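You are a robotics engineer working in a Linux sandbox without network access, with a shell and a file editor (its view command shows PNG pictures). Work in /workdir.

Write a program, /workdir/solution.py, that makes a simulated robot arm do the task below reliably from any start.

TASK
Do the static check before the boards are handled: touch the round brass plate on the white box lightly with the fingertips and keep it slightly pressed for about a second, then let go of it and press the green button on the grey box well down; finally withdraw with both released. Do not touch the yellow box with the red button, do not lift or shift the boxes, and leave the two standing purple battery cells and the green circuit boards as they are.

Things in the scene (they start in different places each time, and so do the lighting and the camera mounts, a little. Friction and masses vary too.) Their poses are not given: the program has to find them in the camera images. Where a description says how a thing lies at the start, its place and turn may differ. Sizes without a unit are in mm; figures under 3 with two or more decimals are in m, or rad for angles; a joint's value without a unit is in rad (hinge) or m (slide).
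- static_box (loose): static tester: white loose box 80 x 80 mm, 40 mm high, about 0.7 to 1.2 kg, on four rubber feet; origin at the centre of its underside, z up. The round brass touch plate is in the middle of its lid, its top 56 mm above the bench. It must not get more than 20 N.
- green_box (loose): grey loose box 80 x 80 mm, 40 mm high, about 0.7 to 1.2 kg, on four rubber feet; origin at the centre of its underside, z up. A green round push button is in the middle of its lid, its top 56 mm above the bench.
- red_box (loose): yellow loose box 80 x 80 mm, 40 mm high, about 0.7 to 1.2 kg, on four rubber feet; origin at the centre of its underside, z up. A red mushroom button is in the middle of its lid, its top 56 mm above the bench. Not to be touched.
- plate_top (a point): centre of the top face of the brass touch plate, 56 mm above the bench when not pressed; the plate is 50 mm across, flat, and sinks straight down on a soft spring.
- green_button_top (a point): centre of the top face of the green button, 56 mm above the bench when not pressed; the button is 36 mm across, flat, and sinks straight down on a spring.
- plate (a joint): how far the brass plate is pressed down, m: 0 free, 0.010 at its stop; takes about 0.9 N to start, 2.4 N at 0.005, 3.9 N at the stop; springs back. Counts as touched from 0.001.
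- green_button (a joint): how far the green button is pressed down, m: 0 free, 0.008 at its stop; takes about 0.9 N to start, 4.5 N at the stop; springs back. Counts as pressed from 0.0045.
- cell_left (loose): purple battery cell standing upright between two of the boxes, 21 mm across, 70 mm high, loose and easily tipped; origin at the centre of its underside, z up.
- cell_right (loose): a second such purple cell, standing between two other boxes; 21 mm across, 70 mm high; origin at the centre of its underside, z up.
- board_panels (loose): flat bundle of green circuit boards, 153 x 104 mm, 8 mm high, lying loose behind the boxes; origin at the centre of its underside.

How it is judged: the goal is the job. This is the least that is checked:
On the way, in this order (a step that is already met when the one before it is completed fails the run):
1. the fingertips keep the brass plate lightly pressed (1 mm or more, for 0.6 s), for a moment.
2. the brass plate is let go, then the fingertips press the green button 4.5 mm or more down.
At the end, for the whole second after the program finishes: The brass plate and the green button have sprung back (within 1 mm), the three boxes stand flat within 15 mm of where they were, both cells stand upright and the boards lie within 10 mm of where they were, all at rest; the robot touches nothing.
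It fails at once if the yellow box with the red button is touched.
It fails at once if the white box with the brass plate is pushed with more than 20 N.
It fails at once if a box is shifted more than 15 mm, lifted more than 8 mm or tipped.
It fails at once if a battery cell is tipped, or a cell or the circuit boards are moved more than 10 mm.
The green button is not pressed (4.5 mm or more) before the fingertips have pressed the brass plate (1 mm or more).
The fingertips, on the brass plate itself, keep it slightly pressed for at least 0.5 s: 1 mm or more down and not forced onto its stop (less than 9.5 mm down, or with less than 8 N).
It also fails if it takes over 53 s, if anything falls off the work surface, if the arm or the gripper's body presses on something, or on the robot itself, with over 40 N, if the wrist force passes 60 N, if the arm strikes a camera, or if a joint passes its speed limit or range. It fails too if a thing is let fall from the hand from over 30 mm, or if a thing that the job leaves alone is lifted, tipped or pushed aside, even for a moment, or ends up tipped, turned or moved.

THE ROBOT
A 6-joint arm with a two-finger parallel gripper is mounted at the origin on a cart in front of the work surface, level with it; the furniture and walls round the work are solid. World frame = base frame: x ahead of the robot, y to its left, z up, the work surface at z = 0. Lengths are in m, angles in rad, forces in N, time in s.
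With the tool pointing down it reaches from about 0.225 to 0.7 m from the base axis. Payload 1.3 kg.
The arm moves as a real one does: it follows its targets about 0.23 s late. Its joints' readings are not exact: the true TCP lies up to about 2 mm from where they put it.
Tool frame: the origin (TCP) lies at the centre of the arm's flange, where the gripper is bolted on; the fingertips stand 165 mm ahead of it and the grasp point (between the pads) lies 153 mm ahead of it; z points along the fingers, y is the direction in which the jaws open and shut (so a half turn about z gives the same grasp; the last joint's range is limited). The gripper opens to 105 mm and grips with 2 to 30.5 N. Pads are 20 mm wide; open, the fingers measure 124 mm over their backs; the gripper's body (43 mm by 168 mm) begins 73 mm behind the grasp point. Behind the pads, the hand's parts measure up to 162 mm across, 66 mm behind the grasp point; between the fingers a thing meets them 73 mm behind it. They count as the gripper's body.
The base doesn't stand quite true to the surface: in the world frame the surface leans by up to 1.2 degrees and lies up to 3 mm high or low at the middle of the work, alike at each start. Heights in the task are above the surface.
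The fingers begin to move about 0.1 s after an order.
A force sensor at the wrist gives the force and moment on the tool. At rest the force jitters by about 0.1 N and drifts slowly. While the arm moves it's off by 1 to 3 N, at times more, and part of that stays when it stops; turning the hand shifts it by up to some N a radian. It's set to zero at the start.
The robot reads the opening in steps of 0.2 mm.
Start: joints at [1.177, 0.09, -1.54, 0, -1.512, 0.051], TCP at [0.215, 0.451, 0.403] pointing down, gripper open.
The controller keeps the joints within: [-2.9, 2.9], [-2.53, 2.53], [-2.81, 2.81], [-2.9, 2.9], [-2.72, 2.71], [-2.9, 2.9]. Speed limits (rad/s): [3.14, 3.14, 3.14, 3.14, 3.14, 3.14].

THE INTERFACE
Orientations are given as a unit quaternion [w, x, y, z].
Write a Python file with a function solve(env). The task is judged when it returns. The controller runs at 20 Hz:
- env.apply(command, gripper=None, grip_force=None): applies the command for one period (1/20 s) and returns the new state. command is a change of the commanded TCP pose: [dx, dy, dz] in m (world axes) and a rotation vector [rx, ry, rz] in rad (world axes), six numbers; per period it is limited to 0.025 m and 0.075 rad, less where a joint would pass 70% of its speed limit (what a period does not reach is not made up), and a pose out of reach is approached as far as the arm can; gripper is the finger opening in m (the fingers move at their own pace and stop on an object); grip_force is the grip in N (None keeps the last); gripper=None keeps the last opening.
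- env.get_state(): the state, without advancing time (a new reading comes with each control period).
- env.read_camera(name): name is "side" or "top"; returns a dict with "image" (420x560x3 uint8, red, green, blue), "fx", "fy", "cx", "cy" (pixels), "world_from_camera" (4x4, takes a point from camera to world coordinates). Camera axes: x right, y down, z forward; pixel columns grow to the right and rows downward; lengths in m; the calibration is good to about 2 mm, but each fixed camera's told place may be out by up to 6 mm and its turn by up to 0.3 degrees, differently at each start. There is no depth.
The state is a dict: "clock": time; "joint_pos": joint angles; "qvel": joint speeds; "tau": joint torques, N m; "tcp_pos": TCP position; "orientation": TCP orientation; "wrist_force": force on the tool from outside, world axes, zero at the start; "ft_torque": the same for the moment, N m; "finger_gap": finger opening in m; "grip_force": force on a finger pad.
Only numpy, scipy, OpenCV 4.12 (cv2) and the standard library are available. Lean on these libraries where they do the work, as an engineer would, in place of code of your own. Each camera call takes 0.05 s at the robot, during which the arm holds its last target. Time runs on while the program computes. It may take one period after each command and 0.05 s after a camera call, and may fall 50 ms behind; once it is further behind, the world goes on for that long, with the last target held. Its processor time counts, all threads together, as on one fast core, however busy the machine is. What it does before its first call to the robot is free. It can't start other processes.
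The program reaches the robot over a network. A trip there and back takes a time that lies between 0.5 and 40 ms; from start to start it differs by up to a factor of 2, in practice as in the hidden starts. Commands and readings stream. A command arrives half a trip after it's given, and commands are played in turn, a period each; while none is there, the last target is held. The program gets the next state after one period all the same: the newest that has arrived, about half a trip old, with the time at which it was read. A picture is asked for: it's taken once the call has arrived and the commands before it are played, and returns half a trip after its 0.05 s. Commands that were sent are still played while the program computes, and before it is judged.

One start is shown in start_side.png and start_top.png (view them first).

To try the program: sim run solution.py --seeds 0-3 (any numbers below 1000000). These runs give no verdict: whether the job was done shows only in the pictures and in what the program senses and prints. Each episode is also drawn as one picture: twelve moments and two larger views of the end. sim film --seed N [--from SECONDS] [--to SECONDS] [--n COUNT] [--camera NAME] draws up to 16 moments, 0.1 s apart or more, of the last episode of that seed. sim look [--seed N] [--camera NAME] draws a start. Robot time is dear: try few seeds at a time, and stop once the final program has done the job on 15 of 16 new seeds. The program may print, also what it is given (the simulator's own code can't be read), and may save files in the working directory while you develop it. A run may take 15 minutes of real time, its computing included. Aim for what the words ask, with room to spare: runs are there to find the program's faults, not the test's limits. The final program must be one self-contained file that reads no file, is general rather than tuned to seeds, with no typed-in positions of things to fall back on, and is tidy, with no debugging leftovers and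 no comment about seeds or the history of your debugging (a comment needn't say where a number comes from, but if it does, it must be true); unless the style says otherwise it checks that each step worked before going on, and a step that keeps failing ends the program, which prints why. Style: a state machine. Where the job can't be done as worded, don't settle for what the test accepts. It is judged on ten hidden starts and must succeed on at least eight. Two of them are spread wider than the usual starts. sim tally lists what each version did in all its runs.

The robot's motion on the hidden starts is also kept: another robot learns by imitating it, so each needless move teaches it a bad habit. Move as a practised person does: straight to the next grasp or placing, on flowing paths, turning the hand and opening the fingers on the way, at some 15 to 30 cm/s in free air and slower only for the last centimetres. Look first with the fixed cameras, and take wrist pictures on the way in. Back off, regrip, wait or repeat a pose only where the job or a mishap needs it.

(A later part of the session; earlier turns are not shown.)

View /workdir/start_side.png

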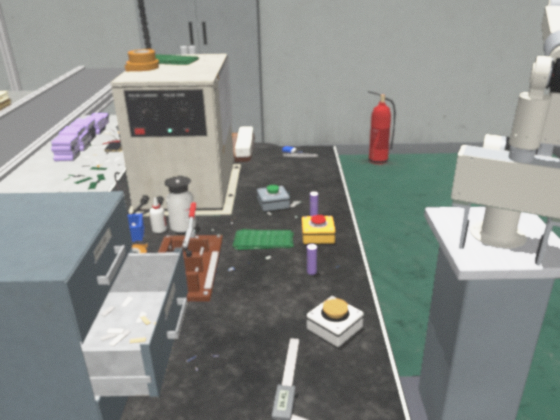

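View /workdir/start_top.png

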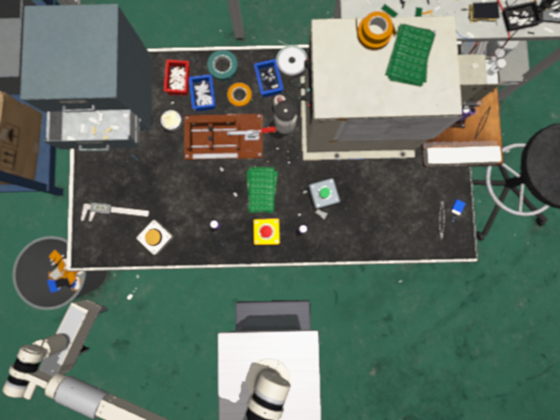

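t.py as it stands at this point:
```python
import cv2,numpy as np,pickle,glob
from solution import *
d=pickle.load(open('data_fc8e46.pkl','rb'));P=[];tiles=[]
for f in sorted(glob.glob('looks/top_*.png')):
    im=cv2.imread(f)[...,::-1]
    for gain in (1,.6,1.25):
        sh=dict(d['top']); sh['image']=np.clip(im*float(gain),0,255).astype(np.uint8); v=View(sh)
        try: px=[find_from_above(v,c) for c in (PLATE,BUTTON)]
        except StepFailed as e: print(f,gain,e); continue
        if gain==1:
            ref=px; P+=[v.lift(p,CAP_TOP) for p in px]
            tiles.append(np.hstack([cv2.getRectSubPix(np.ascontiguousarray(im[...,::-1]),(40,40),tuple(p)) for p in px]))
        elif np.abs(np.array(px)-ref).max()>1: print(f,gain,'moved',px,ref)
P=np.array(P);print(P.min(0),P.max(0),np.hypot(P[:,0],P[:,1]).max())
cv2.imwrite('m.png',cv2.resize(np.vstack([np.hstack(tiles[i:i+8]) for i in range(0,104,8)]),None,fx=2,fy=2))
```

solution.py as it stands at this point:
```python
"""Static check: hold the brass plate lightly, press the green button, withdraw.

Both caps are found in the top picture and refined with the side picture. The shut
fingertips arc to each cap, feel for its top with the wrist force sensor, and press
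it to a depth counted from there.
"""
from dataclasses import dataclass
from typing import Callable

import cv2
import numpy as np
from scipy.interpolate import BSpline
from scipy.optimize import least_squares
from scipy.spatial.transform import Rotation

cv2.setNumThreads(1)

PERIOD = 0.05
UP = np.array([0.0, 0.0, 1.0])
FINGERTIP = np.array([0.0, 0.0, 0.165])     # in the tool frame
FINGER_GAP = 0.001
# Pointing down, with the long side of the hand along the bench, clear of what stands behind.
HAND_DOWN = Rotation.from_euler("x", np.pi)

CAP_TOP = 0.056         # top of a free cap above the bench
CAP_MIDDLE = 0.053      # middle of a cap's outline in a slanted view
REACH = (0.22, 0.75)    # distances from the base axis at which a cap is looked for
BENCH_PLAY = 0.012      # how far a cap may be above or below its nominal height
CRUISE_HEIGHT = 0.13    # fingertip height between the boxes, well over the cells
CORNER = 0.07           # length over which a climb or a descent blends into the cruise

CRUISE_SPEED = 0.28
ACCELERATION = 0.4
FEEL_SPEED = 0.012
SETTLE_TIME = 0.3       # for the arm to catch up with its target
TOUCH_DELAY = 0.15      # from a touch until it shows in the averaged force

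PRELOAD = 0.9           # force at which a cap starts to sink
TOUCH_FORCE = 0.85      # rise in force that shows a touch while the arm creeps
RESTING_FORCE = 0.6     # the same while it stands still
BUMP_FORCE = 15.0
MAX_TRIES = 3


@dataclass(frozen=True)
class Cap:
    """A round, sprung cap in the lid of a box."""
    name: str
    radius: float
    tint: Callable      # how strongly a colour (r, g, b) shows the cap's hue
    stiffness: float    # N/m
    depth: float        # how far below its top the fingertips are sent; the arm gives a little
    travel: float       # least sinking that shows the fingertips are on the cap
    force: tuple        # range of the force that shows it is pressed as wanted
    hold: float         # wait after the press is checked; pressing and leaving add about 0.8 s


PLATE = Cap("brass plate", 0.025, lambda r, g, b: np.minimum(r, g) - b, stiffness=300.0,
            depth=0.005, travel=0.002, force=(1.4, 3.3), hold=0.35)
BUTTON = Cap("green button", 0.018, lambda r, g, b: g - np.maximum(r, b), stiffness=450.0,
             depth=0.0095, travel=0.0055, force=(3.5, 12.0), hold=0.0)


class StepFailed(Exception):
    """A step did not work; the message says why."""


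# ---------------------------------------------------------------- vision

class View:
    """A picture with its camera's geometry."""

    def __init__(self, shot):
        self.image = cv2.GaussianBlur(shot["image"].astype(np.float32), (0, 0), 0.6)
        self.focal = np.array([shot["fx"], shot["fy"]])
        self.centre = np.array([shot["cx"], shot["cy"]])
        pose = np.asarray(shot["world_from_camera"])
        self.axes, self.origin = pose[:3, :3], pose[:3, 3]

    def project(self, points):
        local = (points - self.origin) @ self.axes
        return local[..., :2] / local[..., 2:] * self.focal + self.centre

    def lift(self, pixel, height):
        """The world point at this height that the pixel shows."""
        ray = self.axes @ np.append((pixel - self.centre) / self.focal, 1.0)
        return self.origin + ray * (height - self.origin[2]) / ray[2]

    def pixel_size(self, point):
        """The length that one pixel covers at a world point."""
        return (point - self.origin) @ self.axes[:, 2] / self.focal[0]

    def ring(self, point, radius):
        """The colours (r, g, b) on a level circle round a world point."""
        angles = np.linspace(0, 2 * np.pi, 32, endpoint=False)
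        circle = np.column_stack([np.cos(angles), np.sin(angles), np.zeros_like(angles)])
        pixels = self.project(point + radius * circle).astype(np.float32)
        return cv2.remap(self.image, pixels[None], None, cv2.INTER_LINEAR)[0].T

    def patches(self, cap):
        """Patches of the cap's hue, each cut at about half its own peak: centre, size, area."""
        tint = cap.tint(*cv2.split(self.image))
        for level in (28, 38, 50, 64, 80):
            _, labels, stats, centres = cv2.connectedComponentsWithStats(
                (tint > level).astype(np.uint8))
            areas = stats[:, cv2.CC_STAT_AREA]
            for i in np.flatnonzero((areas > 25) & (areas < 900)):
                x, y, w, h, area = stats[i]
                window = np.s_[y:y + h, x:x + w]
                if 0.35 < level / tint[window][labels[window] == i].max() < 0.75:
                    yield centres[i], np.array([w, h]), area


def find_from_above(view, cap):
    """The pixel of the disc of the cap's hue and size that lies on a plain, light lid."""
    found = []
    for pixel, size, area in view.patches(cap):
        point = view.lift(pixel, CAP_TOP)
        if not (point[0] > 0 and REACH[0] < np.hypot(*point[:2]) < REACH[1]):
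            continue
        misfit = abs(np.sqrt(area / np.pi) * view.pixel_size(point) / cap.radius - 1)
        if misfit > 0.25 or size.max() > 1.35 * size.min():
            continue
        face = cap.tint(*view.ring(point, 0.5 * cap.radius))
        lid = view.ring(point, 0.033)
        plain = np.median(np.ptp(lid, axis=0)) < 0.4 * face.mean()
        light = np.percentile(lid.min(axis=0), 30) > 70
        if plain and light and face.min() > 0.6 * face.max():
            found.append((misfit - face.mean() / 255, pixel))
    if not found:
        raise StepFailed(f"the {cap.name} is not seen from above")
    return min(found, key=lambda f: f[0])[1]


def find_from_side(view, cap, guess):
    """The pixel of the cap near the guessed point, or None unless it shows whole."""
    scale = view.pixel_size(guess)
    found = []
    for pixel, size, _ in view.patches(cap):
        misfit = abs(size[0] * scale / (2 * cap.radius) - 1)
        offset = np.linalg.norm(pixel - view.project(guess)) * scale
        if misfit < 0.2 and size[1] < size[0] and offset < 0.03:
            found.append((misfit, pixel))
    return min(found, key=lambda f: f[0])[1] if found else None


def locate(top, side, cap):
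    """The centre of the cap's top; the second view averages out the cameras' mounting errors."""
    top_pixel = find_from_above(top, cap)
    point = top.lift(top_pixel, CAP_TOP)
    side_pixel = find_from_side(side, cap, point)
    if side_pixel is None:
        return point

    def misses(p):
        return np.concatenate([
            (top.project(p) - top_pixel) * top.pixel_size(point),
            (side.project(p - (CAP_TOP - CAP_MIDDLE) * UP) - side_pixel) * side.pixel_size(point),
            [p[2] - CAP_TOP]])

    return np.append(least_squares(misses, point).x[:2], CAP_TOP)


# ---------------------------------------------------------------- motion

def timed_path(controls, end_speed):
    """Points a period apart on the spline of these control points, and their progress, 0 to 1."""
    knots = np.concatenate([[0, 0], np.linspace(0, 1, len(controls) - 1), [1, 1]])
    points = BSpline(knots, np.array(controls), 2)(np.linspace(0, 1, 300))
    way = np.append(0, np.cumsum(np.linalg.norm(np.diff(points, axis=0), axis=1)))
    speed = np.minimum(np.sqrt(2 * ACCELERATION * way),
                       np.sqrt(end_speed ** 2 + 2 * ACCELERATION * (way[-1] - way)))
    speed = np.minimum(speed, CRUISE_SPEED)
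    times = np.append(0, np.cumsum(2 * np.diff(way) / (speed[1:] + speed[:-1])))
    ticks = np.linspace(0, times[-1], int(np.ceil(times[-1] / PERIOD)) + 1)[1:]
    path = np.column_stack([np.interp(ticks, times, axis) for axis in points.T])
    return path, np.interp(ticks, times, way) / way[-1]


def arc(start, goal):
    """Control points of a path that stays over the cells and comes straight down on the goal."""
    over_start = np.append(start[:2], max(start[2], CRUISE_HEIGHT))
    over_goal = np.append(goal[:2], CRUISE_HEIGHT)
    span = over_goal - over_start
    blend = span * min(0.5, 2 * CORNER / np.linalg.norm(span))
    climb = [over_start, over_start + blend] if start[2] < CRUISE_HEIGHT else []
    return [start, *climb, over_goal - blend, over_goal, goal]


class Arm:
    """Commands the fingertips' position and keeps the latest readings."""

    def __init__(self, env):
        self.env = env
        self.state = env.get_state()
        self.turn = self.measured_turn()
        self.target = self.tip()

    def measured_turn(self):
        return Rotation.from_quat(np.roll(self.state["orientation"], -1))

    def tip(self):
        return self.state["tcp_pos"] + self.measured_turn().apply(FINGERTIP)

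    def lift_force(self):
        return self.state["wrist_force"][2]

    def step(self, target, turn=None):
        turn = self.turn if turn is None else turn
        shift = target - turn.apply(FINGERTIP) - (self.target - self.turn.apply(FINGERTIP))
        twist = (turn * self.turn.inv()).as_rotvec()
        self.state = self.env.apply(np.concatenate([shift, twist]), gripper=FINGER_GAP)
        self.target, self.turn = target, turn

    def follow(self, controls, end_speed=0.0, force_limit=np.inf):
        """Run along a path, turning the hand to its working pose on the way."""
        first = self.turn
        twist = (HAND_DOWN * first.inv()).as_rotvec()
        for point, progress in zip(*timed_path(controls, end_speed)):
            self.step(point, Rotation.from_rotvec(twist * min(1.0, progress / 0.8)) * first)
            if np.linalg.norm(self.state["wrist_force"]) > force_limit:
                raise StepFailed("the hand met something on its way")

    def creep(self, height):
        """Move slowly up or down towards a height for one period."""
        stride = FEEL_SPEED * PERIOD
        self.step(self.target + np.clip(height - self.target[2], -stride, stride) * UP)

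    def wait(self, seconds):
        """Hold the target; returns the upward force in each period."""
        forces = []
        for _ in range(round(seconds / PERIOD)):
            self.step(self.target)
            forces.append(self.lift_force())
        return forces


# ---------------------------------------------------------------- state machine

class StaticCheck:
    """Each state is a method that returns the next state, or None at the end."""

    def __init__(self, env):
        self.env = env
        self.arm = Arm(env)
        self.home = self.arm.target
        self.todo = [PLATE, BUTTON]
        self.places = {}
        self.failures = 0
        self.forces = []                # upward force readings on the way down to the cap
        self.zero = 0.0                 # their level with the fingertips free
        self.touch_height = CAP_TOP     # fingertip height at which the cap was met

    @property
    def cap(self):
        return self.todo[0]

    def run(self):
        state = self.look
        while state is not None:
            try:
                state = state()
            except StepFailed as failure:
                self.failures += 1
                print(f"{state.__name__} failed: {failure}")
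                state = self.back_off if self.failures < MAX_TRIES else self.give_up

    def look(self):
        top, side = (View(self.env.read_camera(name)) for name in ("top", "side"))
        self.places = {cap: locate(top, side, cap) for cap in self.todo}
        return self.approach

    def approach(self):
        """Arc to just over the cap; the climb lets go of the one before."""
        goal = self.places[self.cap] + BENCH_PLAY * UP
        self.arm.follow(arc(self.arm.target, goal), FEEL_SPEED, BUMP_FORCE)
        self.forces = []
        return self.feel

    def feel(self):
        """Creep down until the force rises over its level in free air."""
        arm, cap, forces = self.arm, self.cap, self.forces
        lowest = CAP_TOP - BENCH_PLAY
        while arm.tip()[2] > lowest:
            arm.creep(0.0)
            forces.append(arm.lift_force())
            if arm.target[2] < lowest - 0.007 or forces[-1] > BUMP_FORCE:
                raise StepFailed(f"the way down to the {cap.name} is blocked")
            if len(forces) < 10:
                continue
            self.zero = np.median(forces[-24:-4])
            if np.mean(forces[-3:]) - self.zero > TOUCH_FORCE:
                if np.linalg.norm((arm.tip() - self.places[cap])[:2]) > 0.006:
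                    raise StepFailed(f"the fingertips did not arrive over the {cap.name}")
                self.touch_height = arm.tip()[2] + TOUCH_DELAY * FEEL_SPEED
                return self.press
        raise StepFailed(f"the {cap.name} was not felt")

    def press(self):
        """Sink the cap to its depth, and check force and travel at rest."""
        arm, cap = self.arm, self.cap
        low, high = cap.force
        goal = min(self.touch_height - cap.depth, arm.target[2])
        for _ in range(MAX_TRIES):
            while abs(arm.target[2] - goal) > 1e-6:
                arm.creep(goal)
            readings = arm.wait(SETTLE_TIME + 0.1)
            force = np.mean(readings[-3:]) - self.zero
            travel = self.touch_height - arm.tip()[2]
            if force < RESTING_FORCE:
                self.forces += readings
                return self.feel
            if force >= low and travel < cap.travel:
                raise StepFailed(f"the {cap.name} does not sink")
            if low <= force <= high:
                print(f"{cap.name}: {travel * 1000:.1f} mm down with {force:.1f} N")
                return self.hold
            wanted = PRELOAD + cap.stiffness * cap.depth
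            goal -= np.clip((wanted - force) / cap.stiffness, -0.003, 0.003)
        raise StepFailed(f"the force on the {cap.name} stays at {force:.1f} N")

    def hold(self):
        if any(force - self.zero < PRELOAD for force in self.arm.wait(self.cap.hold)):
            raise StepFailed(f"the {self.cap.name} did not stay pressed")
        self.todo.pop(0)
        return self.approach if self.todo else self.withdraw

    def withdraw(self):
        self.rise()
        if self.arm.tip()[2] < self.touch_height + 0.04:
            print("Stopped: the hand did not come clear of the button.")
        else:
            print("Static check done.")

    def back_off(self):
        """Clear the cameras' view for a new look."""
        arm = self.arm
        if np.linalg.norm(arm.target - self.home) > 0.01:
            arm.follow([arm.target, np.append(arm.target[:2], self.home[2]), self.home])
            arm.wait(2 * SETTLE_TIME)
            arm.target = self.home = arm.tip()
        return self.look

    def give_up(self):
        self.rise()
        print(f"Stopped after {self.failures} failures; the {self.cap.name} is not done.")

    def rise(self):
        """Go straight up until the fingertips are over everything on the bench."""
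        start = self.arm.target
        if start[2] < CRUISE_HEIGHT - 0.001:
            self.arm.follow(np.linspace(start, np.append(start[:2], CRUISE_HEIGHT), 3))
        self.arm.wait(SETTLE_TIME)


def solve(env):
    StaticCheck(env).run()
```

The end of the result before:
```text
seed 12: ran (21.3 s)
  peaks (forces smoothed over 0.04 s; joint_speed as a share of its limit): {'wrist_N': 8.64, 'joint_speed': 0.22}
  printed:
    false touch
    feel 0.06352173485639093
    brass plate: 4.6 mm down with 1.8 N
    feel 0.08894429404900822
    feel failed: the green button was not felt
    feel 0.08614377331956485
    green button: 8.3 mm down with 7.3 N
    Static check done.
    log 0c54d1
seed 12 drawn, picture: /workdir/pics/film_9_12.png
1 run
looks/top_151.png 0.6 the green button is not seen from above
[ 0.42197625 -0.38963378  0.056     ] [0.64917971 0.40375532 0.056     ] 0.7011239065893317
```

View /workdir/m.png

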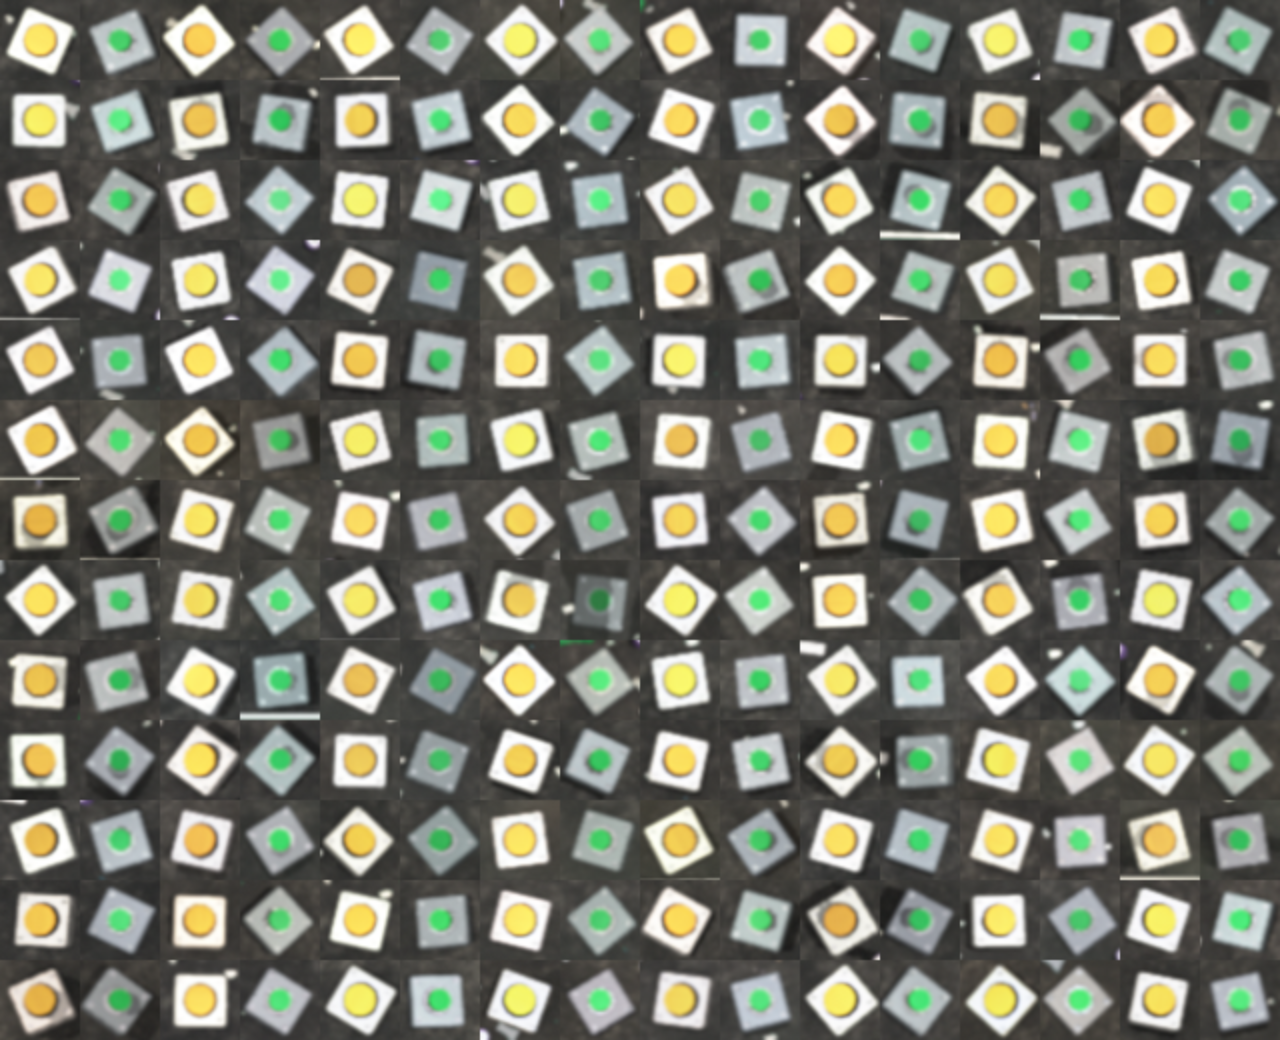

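```bash
cd /workdir; python3 - <<'E'
s=open('solution.py').read()
def rep(a,b):
    global s
    assert a in s,a
    s=s.replace(a,b)
rep('''        face = cap.tint(*view.ring(point, 0.5 * cap.radius))
''','''        colours = view.ring(point, 0.5 * cap.radius)
        face = cap.tint(*colours)
''')
rep('30) > 70','30) > 0.35 * colours.max()')
rep('(28, 38,','(20, 28, 38,')
open('solution.py','w').write(s)
E
python3 t.py; sim run solution.py --seeds 1000-1007
```

```text
[ 0.42197625 -0.38963378  0.056     ] [0.64917971 0.40375532 0.056     ] 0.7011239065893317
seed 1000: ran (13.15 s)
  peaks (forces smoothed over 0.04 s; joint_speed as a share of its limit): {'wrist_N': 4.38, 'joint_speed': 0.21}
  printed:
    brass plate: 4.8 mm down with 1.7 N
    green button: 7.8 mm down with 3.8 N
    Static check done.
seed 1001: ran (12.76 s)
  peaks (forces smoothed over 0.04 s; joint_speed as a share of its limit): {'wrist_N': 4.91, 'joint_speed': 0.23}
  printed:
    brass plate: 4.8 mm down with 1.8 N
    green button: 7.7 mm down with 3.8 N
    Static check done.
seed 1002: ran (14.28 s)
  peaks (forces smoothed over 0.04 s; joint_speed as a share of its limit): {'wrist_N': 4.71, 'joint_speed': 0.25}
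  printed:
    brass plate: 4.8 mm down with 2.1 N
    green button: 7.8 mm down with 3.7 N
    Static check done.
seed 1003: ran (11.65 s)
  peaks (forces smoothed over 0.04 s; joint_speed as a share of its limit): {'wrist_N': 4.77, 'joint_speed': 0.17}
  printed:
    brass plate: 4.8 mm down with 2.5 N
    green button: 7.9 mm down with 3.9 N
    Static check done.
seed 1004: ran (13.69 s)
  peaks (forces smoothed over 0.04 s; joint_speed as a share of its limit): {'wrist_N': 4.58, 'joint_speed': 0.23}
  printed:
    brass plate: 4.7 mm down with 1.6 N
    green button: 7.9 mm down with 3.8 N
    Static check done.
seed 1005: ran (13.78 s)
  peaks (forces smoothed over 0.04 s; joint_speed as a share of its limit): {'wrist_N': 5.1, 'joint_speed': 0.25}
  printed:
    brass plate: 4.7 mm down with 1.8 N
    green button: 7.6 mm down with 3.9 N
    Static check done.
seed 1006: ran (13.66 s)
  peaks (forces smoothed over 0.04 s; joint_speed as a share of its limit): {'wrist_N': 4.77, 'joint_speed': 0.23}
  printed:
    brass plate: 4.7 mm down with 1.8 N
    green button: 7.7 mm down with 3.9 N
    Static check done.
seed 1007: ran (12.53 s)
  peaks (forces smoothed over 0.04 s; joint_speed as a share of its limit): {'wrist_N': 4.86, 'joint_speed': 0.21}
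  printed:
    brass plate: 4.8 mm down with 2.0 N
    green button: 7.7 mm down with 3.9 N
    Static check done.
seed 1000 drawn, picture: /workdir/pics/film_17_1000.png
seed 1001 drawn, picture: /workdir/pics/film_17_1001.png
seed 1002 drawn, picture: /workdir/pics/film_17_1002.png
seed 1003 drawn, picture: /workdir/pics/film_17_1003.png
seed 1004 drawn, picture: /workdir/pics/film_17_1004.png
seed 1005 drawn, picture: /workdir/pics/film_17_1005.png
seed 1006 drawn, picture: /workdir/pics/film_17_1006.png
seed 1007 drawn, picture: /workdir/pics/film_17_1007.png
8 run
```

```bash
cd /workdir; sim run solution.py --seeds 1008-1015 | grep -v drawn; sim film --seed 1003 --from 3.4 --to 10 --n 16 --camera side
```

View /workdir/pics/film_17_1003.png

```text
seed 1008: ran (12.43 s)
  peaks (forces smoothed over 0.04 s; joint_speed as a share of its limit): {'wrist_N': 4.71, 'joint_speed': 0.17}
  printed:
    brass plate: 4.8 mm down with 2.1 N
    green button: 7.6 mm down with 4.0 N
    Static check done.
seed 1009: ran (12.65 s)
  peaks (forces smoothed over 0.04 s; joint_speed as a share of its limit): {'wrist_N': 5.96, 'joint_speed': 0.25}
  printed:
    brass plate: 4.8 mm down with 1.7 N
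    green button: 7.8 mm down with 4.2 N
    Static check done.
seed 1010: ran (14.27 s)
  peaks (forces smoothed over 0.04 s; joint_speed as a share of its limit): {'wrist_N': 4.92, 'joint_speed': 0.24}
  printed:
    brass plate: 4.7 mm down with 1.6 N
    green button: 7.8 mm down with 3.8 N
    Static check done.
seed 1011: ran (12.02 s)
  peaks (forces smoothed over 0.04 s; joint_speed as a share of its limit): {'wrist_N': 4.66, 'joint_speed': 0.17}
  printed:
    brass plate: 4.7 mm down with 2.0 N
    green button: 7.8 mm down with 3.9 N
    Static check done.
seed 1012: ran (11.53 s)
  peaks (forces smoothed over 0.04 s; joint_speed as a share of its limit): {'wrist_N': 4.67, 'joint_speed': 0.17}
  printed:
    brass plate: 4.8 mm down with 2.1 N
    green button: 7.8 mm down with 4.1 N
    Static check done.
seed 1013: ran (13.28 s)
  peaks (forces smoothed over 0.04 s; joint_speed as a share of its limit): {'wrist_N': 4.83, 'joint_speed': 0.26}
  printed:
    brass plate: 4.7 mm down with 1.9 N
    green button: 7.9 mm down with 4.0 N
    Static check done.
seed 1014: ran (12.0 s)
  peaks (forces smoothed over 0.04 s; joint_speed as a share of its limit): {'wrist_N': 4.47, 'joint_speed': 0.27}
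  printed:
    brass plate: 4.8 mm down with 1.8 N
    green button: 7.9 mm down with 3.8 N
    Static check done.
seed 1015: ran (13.22 s)
  peaks (forces smoothed over 0.04 s; joint_speed as a share of its limit): {'wrist_N': 4.63, 'joint_speed': 0.23}
  printed:
    brass plate: 4.7 mm down with 1.8 N
    green button: 7.9 mm down with 4.0 N
    Static check done.
8 run
picture: /workdir/pics/part_0_1003.png
```

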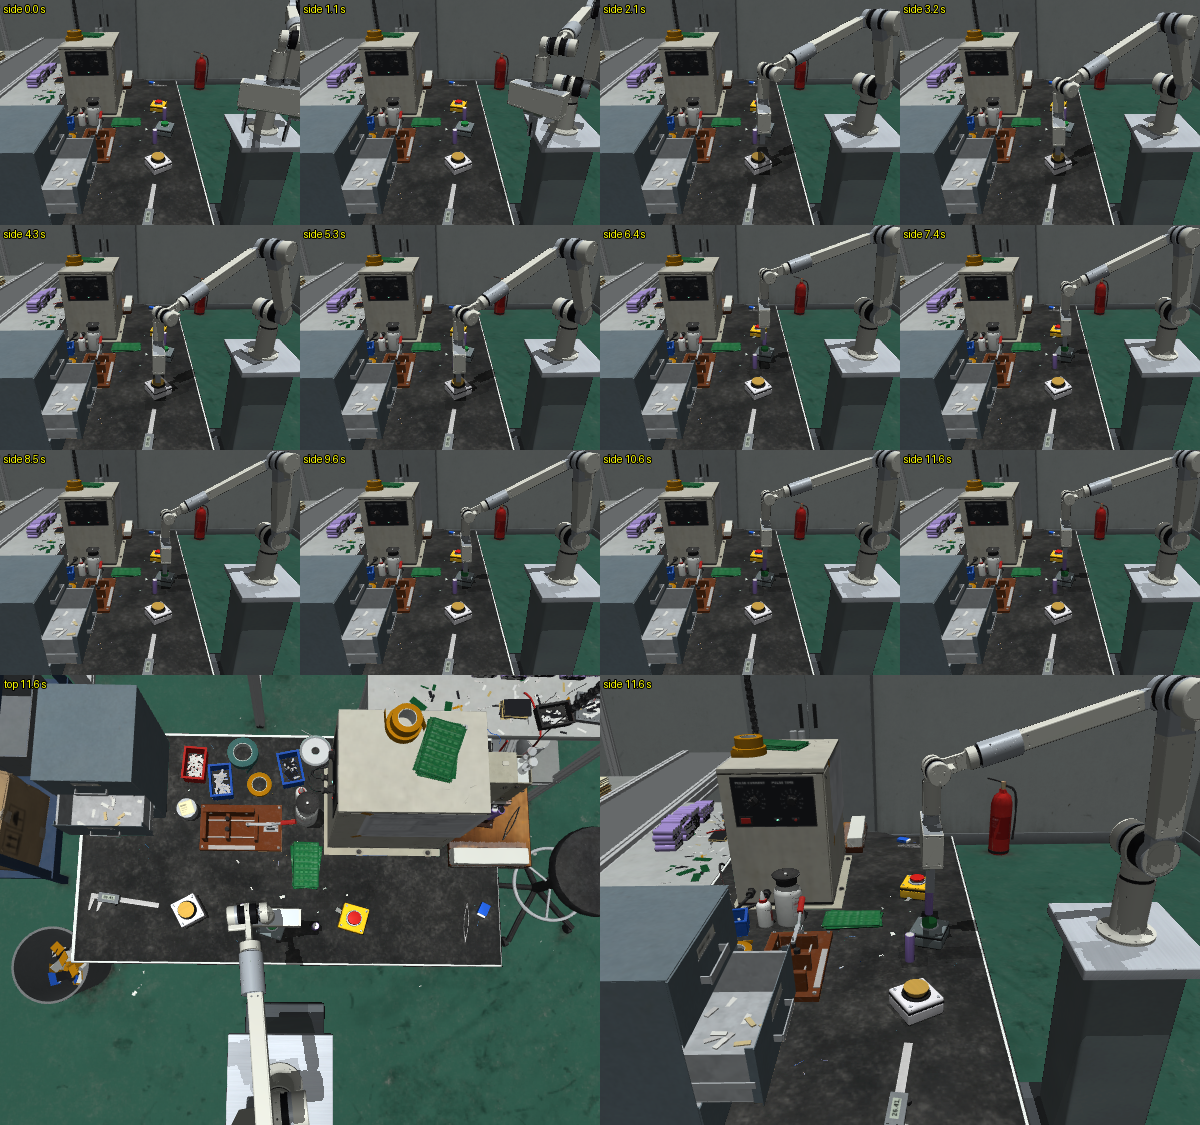

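```bash
cd /workdir; python3 - <<'E'
import cv2,numpy as np,glob,pickle
from scipy.spatial.transform import Rotation as R
T=[]
for s in range(1000,1016):
    im=cv2.imread(glob.glob(f'pics/film_*_{s}.png')[0])
    a=cv2.resize(im[80:190,105:205],None,fx=2,fy=2,interpolation=cv2.INTER_CUBIC)
    b=im[675+160:675+380,600+210:600+410]
    T.append(np.hstack([a,b,np.full((220,8,3),255,np.uint8)]))
cv2.imwrite('m.png',cv2.convertScaleAbs(np.vstack([np.hstack(T[i:i+4]) for i in range(0,16,4)]),alpha=1.4))
log,_=pickle.load(open('logs/0c54d1.pkl','rb'))
for h in ('bd8401','6e1fdb','fedd97','9b39af','0c54d1'):
    log,_=pickle.load(open(f'logs/{h}.pkl','rb'))
    t=np.array([s['clock'] for _,s in log]);p=np.array([s['tcp_pos']+R.from_quat(np.roll(s['orientation'],-1)).apply([0,0,.165]) for _,s in log])
    i=np.argmax(p[:,2]<.06); w=slice(i,i+55); k=i+np.argmin(p[w,2]); z=p[k,2]
    near=np.linalg.norm(p[:,:2]-p[k,:2],axis=1)<.01
    e=len(p)-1
    far=(np.linalg.norm(p[:,:2]-p[k,:2],axis=1)>.03)&(np.linalg.norm(p[:,:2]-p[e,:2],axis=1)>.03)
    print(h,'plate >1mm for',(near&(p[:,2]<z+.003)).sum()*.05,'lowest tip 30mm+ from caps',p[far,2].min().round(3))
E
sim tally; cat solution.py
```

View /workdir/m.png

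```text
bd8401 plate >1mm for 1.4500000000000002 lowest tip 30mm+ from caps 0.124
6e1fdb plate >1mm for 1.35 lowest tip 30mm+ from caps 0.116
fedd97 plate >1mm for 1.4000000000000001 lowest tip 30mm+ from caps 0.119
9b39af plate >1mm for 1.35 lowest tip 30mm+ from caps 0.12
0c54d1 plate >1mm for 1.1500000000000001 lowest tip 30mm+ from caps 0.042
version 1, grab.py: 2 runs, on seeds 0-1; peak wrist force 0 N, highest fall 0 mm, largest shift of a thing to be left alone 0 mm
version 2, dev.py: 2 runs, on seeds 0-1; peak wrist force 7 N, highest fall 0 mm, largest shift of a thing to be left alone 0 mm
version 3, dev.py: 4 runs, on seeds 2-5; peak wrist force 11 N, highest fall 0 mm, largest shift of a thing to be left alone 0 mm
version 4, dev.py: 1 runs, on seeds 12; peak wrist force 9 N, highest fall 0 mm, largest shift of a thing to be left alone 0 mm
version 5, solution.py as it stands: 16 runs, on seeds 1000-1015; peak wrist force 6 N, highest fall 0 mm, largest shift of a thing to be left alone 0 mm
"""Static check: hold the brass plate lightly, press the green button, withdraw.

Both caps are found in the top picture and refined with the side picture. The shut
fingertips arc to each cap, feel for its top with the wrist force sensor, and press
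it to a depth counted from there.
"""
from dataclasses import dataclass
from typing import Callable

import cv2
import numpy as np
from scipy.interpolate import BSpline
from scipy.optimize import least_squares
from scipy.spatial.transform import Rotation

cv2.setNumThreads(1)

PERIOD = 0.05
UP = np.array([0.0, 0.0, 1.0])
FINGERTIP = np.array([0.0, 0.0, 0.165])     # in the tool frame
FINGER_GAP = 0.001
# Pointing down, with the long side of the hand along the bench, clear of what stands behind.
HAND_DOWN = Rotation.from_euler("x", np.pi)

CAP_TOP = 0.056         # top of a free cap above the bench
CAP_MIDDLE = 0.053      # middle of a cap's outline in a slanted view
REACH = (0.22, 0.75)    # distances from the base axis at which a cap is looked for
BENCH_PLAY = 0.012      # how far a cap may be above or below its nominal height
CRUISE_HEIGHT = 0.13    # fingertip height between the boxes, well over the cells
CORNER = 0.07           # length over which a climb or a descent blends into the cruise

CRUISE_SPEED = 0.28
ACCELERATION = 0.4
FEEL_SPEED = 0.012
SETTLE_TIME = 0.3       # for the arm to catch up with its target
TOUCH_DELAY = 0.15      # from a touch until it shows in the averaged force

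PRELOAD = 0.9           # force at which a cap starts to sink
TOUCH_FORCE = 0.85      # rise in force that shows a touch while the arm creeps
RESTING_FORCE = 0.6     # the same while it stands still
BUMP_FORCE = 15.0
MAX_TRIES = 3


@dataclass(frozen=True)
class Cap:
    """A round, sprung cap in the lid of a box."""
    name: str
    radius: float
    tint: Callable      # how strongly a colour (r, g, b) shows the cap's hue
    stiffness: float    # N/m
    depth: float        # how far below its top the fingertips are sent; the arm gives a little
    travel: float       # least sinking that shows the fingertips are on the cap
    force: tuple        # range of the force that shows it is pressed as wanted
    hold: float         # wait after the press is checked; pressing and leaving add about 0.8 s


PLATE = Cap("brass plate", 0.025, lambda r, g, b: np.minimum(r, g) - b, stiffness=300.0,
            depth=0.005, travel=0.002, force=(1.4, 3.3), hold=0.35)
BUTTON = Cap("green button", 0.018, lambda r, g, b: g - np.maximum(r, b), stiffness=450.0,
             depth=0.0095, travel=0.0055, force=(3.5, 12.0), hold=0.0)


class StepFailed(Exception):
    """A step did not work; the message says why."""


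# ---------------------------------------------------------------- vision

class View:
    """A picture with its camera's geometry."""

    def __init__(self, shot):
        self.image = cv2.GaussianBlur(shot["image"].astype(np.float32), (0, 0), 0.6)
        self.focal = np.array([shot["fx"], shot["fy"]])
        self.centre = np.array([shot["cx"], shot["cy"]])
        pose = np.asarray(shot["world_from_camera"])
        self.axes, self.origin = pose[:3, :3], pose[:3, 3]

    def project(self, points):
        local = (points - self.origin) @ self.axes
        return local[..., :2] / local[..., 2:] * self.focal + self.centre

    def lift(self, pixel, height):
        """The world point at this height that the pixel shows."""
        ray = self.axes @ np.append((pixel - self.centre) / self.focal, 1.0)
        return self.origin + ray * (height - self.origin[2]) / ray[2]

    def pixel_size(self, point):
        """The length that one pixel covers at a world point."""
        return (point - self.origin) @ self.axes[:, 2] / self.focal[0]

    def ring(self, point, radius):
        """The colours (r, g, b) on a level circle round a world point."""
        angles = np.linspace(0, 2 * np.pi, 32, endpoint=False)
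        circle = np.column_stack([np.cos(angles), np.sin(angles), np.zeros_like(angles)])
        pixels = self.project(point + radius * circle).astype(np.float32)
        return cv2.remap(self.image, pixels[None], None, cv2.INTER_LINEAR)[0].T

    def patches(self, cap):
        """Patches of the cap's hue, each cut at about half its own peak: centre, size, area."""
        tint = cap.tint(*cv2.split(self.image))
        for level in (20, 28, 38, 50, 64, 80):
            _, labels, stats, centres = cv2.connectedComponentsWithStats(
                (tint > level).astype(np.uint8))
            areas = stats[:, cv2.CC_STAT_AREA]
            for i in np.flatnonzero((areas > 25) & (areas < 900)):
                x, y, w, h, area = stats[i]
                window = np.s_[y:y + h, x:x + w]
                if 0.35 < level / tint[window][labels[window] == i].max() < 0.75:
                    yield centres[i], np.array([w, h]), area


def find_from_above(view, cap):
    """The pixel of the disc of the cap's hue and size that lies on a plain, light lid."""
    found = []
    for pixel, size, area in view.patches(cap):
        point = view.lift(pixel, CAP_TOP)
        if not (point[0] > 0 and REACH[0] < np.hypot(*point[:2]) < REACH[1]):
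            continue
        misfit = abs(np.sqrt(area / np.pi) * view.pixel_size(point) / cap.radius - 1)
        if misfit > 0.25 or size.max() > 1.35 * size.min():
            continue
        colours = view.ring(point, 0.5 * cap.radius)
        face = cap.tint(*colours)
        lid = view.ring(point, 0.033)
        plain = np.median(np.ptp(lid, axis=0)) < 0.4 * face.mean()
        light = np.percentile(lid.min(axis=0), 30) > 0.35 * colours.max()
        if plain and light and face.min() > 0.6 * face.max():
            found.append((misfit - face.mean() / 255, pixel))
    if not found:
        raise StepFailed(f"the {cap.name} is not seen from above")
    return min(found, key=lambda f: f[0])[1]


def find_from_side(view, cap, guess):
    """The pixel of the cap near the guessed point, or None unless it shows whole."""
    scale = view.pixel_size(guess)
    found = []
    for pixel, size, _ in view.patches(cap):
        misfit = abs(size[0] * scale / (2 * cap.radius) - 1)
        offset = np.linalg.norm(pixel - view.project(guess)) * scale
        if misfit < 0.2 and size[1] < size[0] and offset < 0.03:
            found.append((misfit, pixel))
    return min(found, key=lambda f: f[0])[1] if found else None


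def locate(top, side, cap):
    """The centre of the cap's top; the second view averages out the cameras' mounting errors."""
    top_pixel = find_from_above(top, cap)
    point = top.lift(top_pixel, CAP_TOP)
    side_pixel = find_from_side(side, cap, point)
    if side_pixel is None:
        return point

    def misses(p):
        return np.concatenate([
            (top.project(p) - top_pixel) * top.pixel_size(point),
            (side.project(p - (CAP_TOP - CAP_MIDDLE) * UP) - side_pixel) * side.pixel_size(point),
            [p[2] - CAP_TOP]])

    return np.append(least_squares(misses, point).x[:2], CAP_TOP)


# ---------------------------------------------------------------- motion

def timed_path(controls, end_speed):
    """Points a period apart on the spline of these control points, and their progress, 0 to 1."""
    knots = np.concatenate([[0, 0], np.linspace(0, 1, len(controls) - 1), [1, 1]])
    points = BSpline(knots, np.array(controls), 2)(np.linspace(0, 1, 300))
    way = np.append(0, np.cumsum(np.linalg.norm(np.diff(points, axis=0), axis=1)))
    speed = np.minimum(np.sqrt(2 * ACCELERATION * way),
                       np.sqrt(end_speed ** 2 + 2 * ACCELERATION * (way[-1] - way)))
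    speed = np.minimum(speed, CRUISE_SPEED)
    times = np.append(0, np.cumsum(2 * np.diff(way) / (speed[1:] + speed[:-1])))
    ticks = np.linspace(0, times[-1], int(np.ceil(times[-1] / PERIOD)) + 1)[1:]
    path = np.column_stack([np.interp(ticks, times, axis) for axis in points.T])
    return path, np.interp(ticks, times, way) / way[-1]


def arc(start, goal):
    """Control points of a path that stays over the cells and comes straight down on the goal."""
    over_start = np.append(start[:2], max(start[2], CRUISE_HEIGHT))
    over_goal = np.append(goal[:2], CRUISE_HEIGHT)
    span = over_goal - over_start
    blend = span * min(0.5, 2 * CORNER / np.linalg.norm(span))
    climb = [over_start, over_start + blend] if start[2] < CRUISE_HEIGHT else []
    return [start, *climb, over_goal - blend, over_goal, goal]


class Arm:
    """Commands the fingertips' position and keeps the latest readings."""

    def __init__(self, env):
        self.env = env
        self.state = env.get_state()
        self.turn = self.measured_turn()
        self.target = self.tip()

    def measured_turn(self):
        return Rotation.from_quat(np.roll(self.state["orientation"], -1))

    def tip(self):
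        return self.state["tcp_pos"] + self.measured_turn().apply(FINGERTIP)

    def lift_force(self):
        return self.state["wrist_force"][2]

    def step(self, target, turn=None):
        turn = self.turn if turn is None else turn
        shift = target - turn.apply(FINGERTIP) - (self.target - self.turn.apply(FINGERTIP))
        twist = (turn * self.turn.inv()).as_rotvec()
        self.state = self.env.apply(np.concatenate([shift, twist]), gripper=FINGER_GAP)
        self.target, self.turn = target, turn

    def follow(self, controls, end_speed=0.0, force_limit=np.inf):
        """Run along a path, turning the hand to its working pose on the way."""
        first = self.turn
        twist = (HAND_DOWN * first.inv()).as_rotvec()
        for point, progress in zip(*timed_path(controls, end_speed)):
            self.step(point, Rotation.from_rotvec(twist * min(1.0, progress / 0.8)) * first)
            if np.linalg.norm(self.state["wrist_force"]) > force_limit:
                raise StepFailed("the hand met something on its way")

    def creep(self, height):
        """Move slowly up or down towards a height for one period."""
        stride = FEEL_SPEED * PERIOD
        self.step(self.target + np.clip(height - self.target[2], -stride, stride) * UP)

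    def wait(self, seconds):
        """Hold the target; returns the upward force in each period."""
        forces = []
        for _ in range(round(seconds / PERIOD)):
            self.step(self.target)
            forces.append(self.lift_force())
        return forces


# ---------------------------------------------------------------- state machine

class StaticCheck:
    """Each state is a method that returns the next state, or None at the end."""

    def __init__(self, env):
        self.env = env
        self.arm = Arm(env)
        self.home = self.arm.target
        self.todo = [PLATE, BUTTON]
        self.places = {}
        self.failures = 0
        self.forces = []                # upward force readings on the way down to the cap
        self.zero = 0.0                 # their level with the fingertips free
        self.touch_height = CAP_TOP     # fingertip height at which the cap was met

    @property
    def cap(self):
        return self.todo[0]

    def run(self):
        state = self.look
        while state is not None:
            try:
                state = state()
            except StepFailed as failure:
                self.failures += 1
                print(f"{state.__name__} failed: {failure}")
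                state = self.back_off if self.failures < MAX_TRIES else self.give_up

    def look(self):
        top, side = (View(self.env.read_camera(name)) for name in ("top", "side"))
        self.places = {cap: locate(top, side, cap) for cap in self.todo}
        return self.approach

    def approach(self):
        """Arc to just over the cap; the climb lets go of the one before."""
        goal = self.places[self.cap] + BENCH_PLAY * UP
        self.arm.follow(arc(self.arm.target, goal), FEEL_SPEED, BUMP_FORCE)
        self.forces = []
        return self.feel

    def feel(self):
        """Creep down until the force rises over its level in free air."""
        arm, cap, forces = self.arm, self.cap, self.forces
        lowest = CAP_TOP - BENCH_PLAY
        while arm.tip()[2] > lowest:
            arm.creep(0.0)
            forces.append(arm.lift_force())
            if arm.target[2] < lowest - 0.007 or forces[-1] > BUMP_FORCE:
                raise StepFailed(f"the way down to the {cap.name} is blocked")
            if len(forces) < 10:
                continue
            self.zero = np.median(forces[-24:-4])
            if np.mean(forces[-3:]) - self.zero > TOUCH_FORCE:
                if np.linalg.norm((arm.tip() - self.places[cap])[:2]) > 0.006:
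                    raise StepFailed(f"the fingertips did not arrive over the {cap.name}")
                self.touch_height = arm.tip()[2] + TOUCH_DELAY * FEEL_SPEED
                return self.press
        raise StepFailed(f"the {cap.name} was not felt")

    def press(self):
        """Sink the cap to its depth, and check force and travel at rest."""
        arm, cap = self.arm, self.cap
        low, high = cap.force
        goal = min(self.touch_height - cap.depth, arm.target[2])
        for _ in range(MAX_TRIES):
            while abs(arm.target[2] - goal) > 1e-6:
                arm.creep(goal)
            readings = arm.wait(SETTLE_TIME + 0.1)
            force = np.mean(readings[-3:]) - self.zero
            travel = self.touch_height - arm.tip()[2]
            if force < RESTING_FORCE:
                self.forces += readings
                return self.feel
            if force >= low and travel < cap.travel:
                raise StepFailed(f"the {cap.name} does not sink")
            if low <= force <= high:
                print(f"{cap.name}: {travel * 1000:.1f} mm down with {force:.1f} N")
                return self.hold
            wanted = PRELOAD + cap.stiffness * cap.depth
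            goal -= np.clip((wanted - force) / cap.stiffness, -0.003, 0.003)
        raise StepFailed(f"the force on the {cap.name} stays at {force:.1f} N")

    def hold(self):
        if any(force - self.zero < PRELOAD for force in self.arm.wait(self.cap.hold)):
            raise StepFailed(f"the {self.cap.name} did not stay pressed")
        self.todo.pop(0)
        return self.approach if self.todo else self.withdraw

    def withdraw(self):
        self.rise()
        if self.arm.tip()[2] < self.touch_height + 0.04:
            print("Stopped: the hand did not come clear of the button.")
        else:
            print("Static check done.")

    def back_off(self):
        """Clear the cameras' view for a new look."""
        arm = self.arm
        if np.linalg.norm(arm.target - self.home) > 0.01:
            arm.follow([arm.target, np.append(arm.target[:2], self.home[2]), self.home])
            arm.wait(2 * SETTLE_TIME)
            arm.target = self.home = arm.tip()
        return self.look

    def give_up(self):
        self.rise()
        print(f"Stopped after {self.failures} failures; the {self.cap.name} is not done.")

    def rise(self):
        """Go straight up until the fingertips are over everything on the bench."""
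        start = self.arm.target
        if start[2] < CRUISE_HEIGHT - 0.001:
            self.arm.follow(np.linspace(start, np.append(start[:2], CRUISE_HEIGHT), 3))
        self.arm.wait(SETTLE_TIME)


def solve(env):
    StaticCheck(env).run()
```

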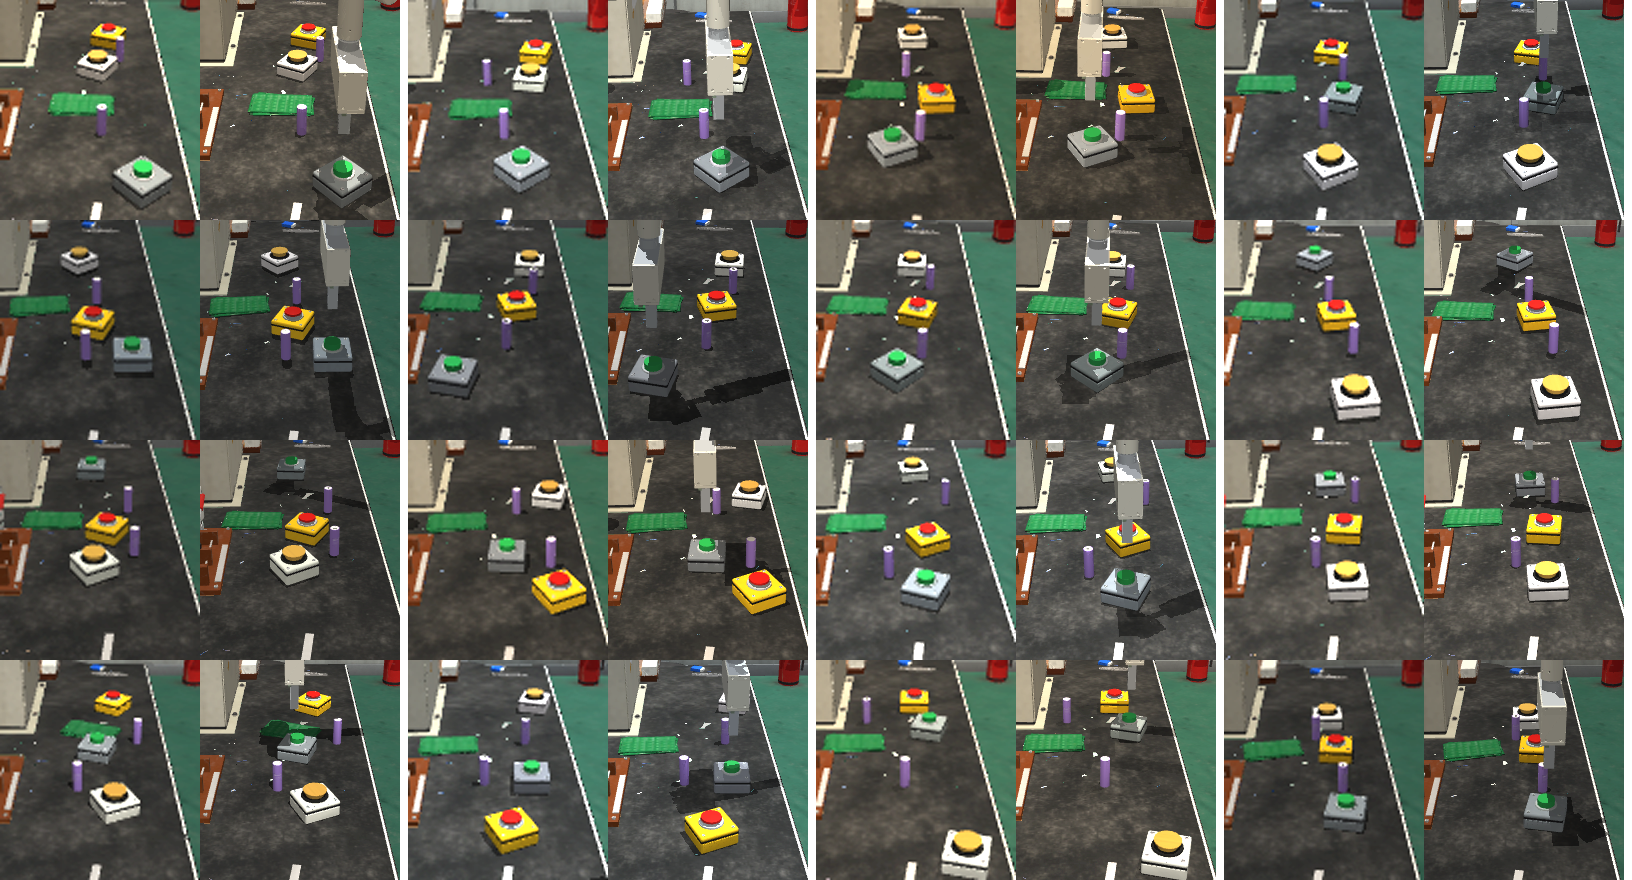

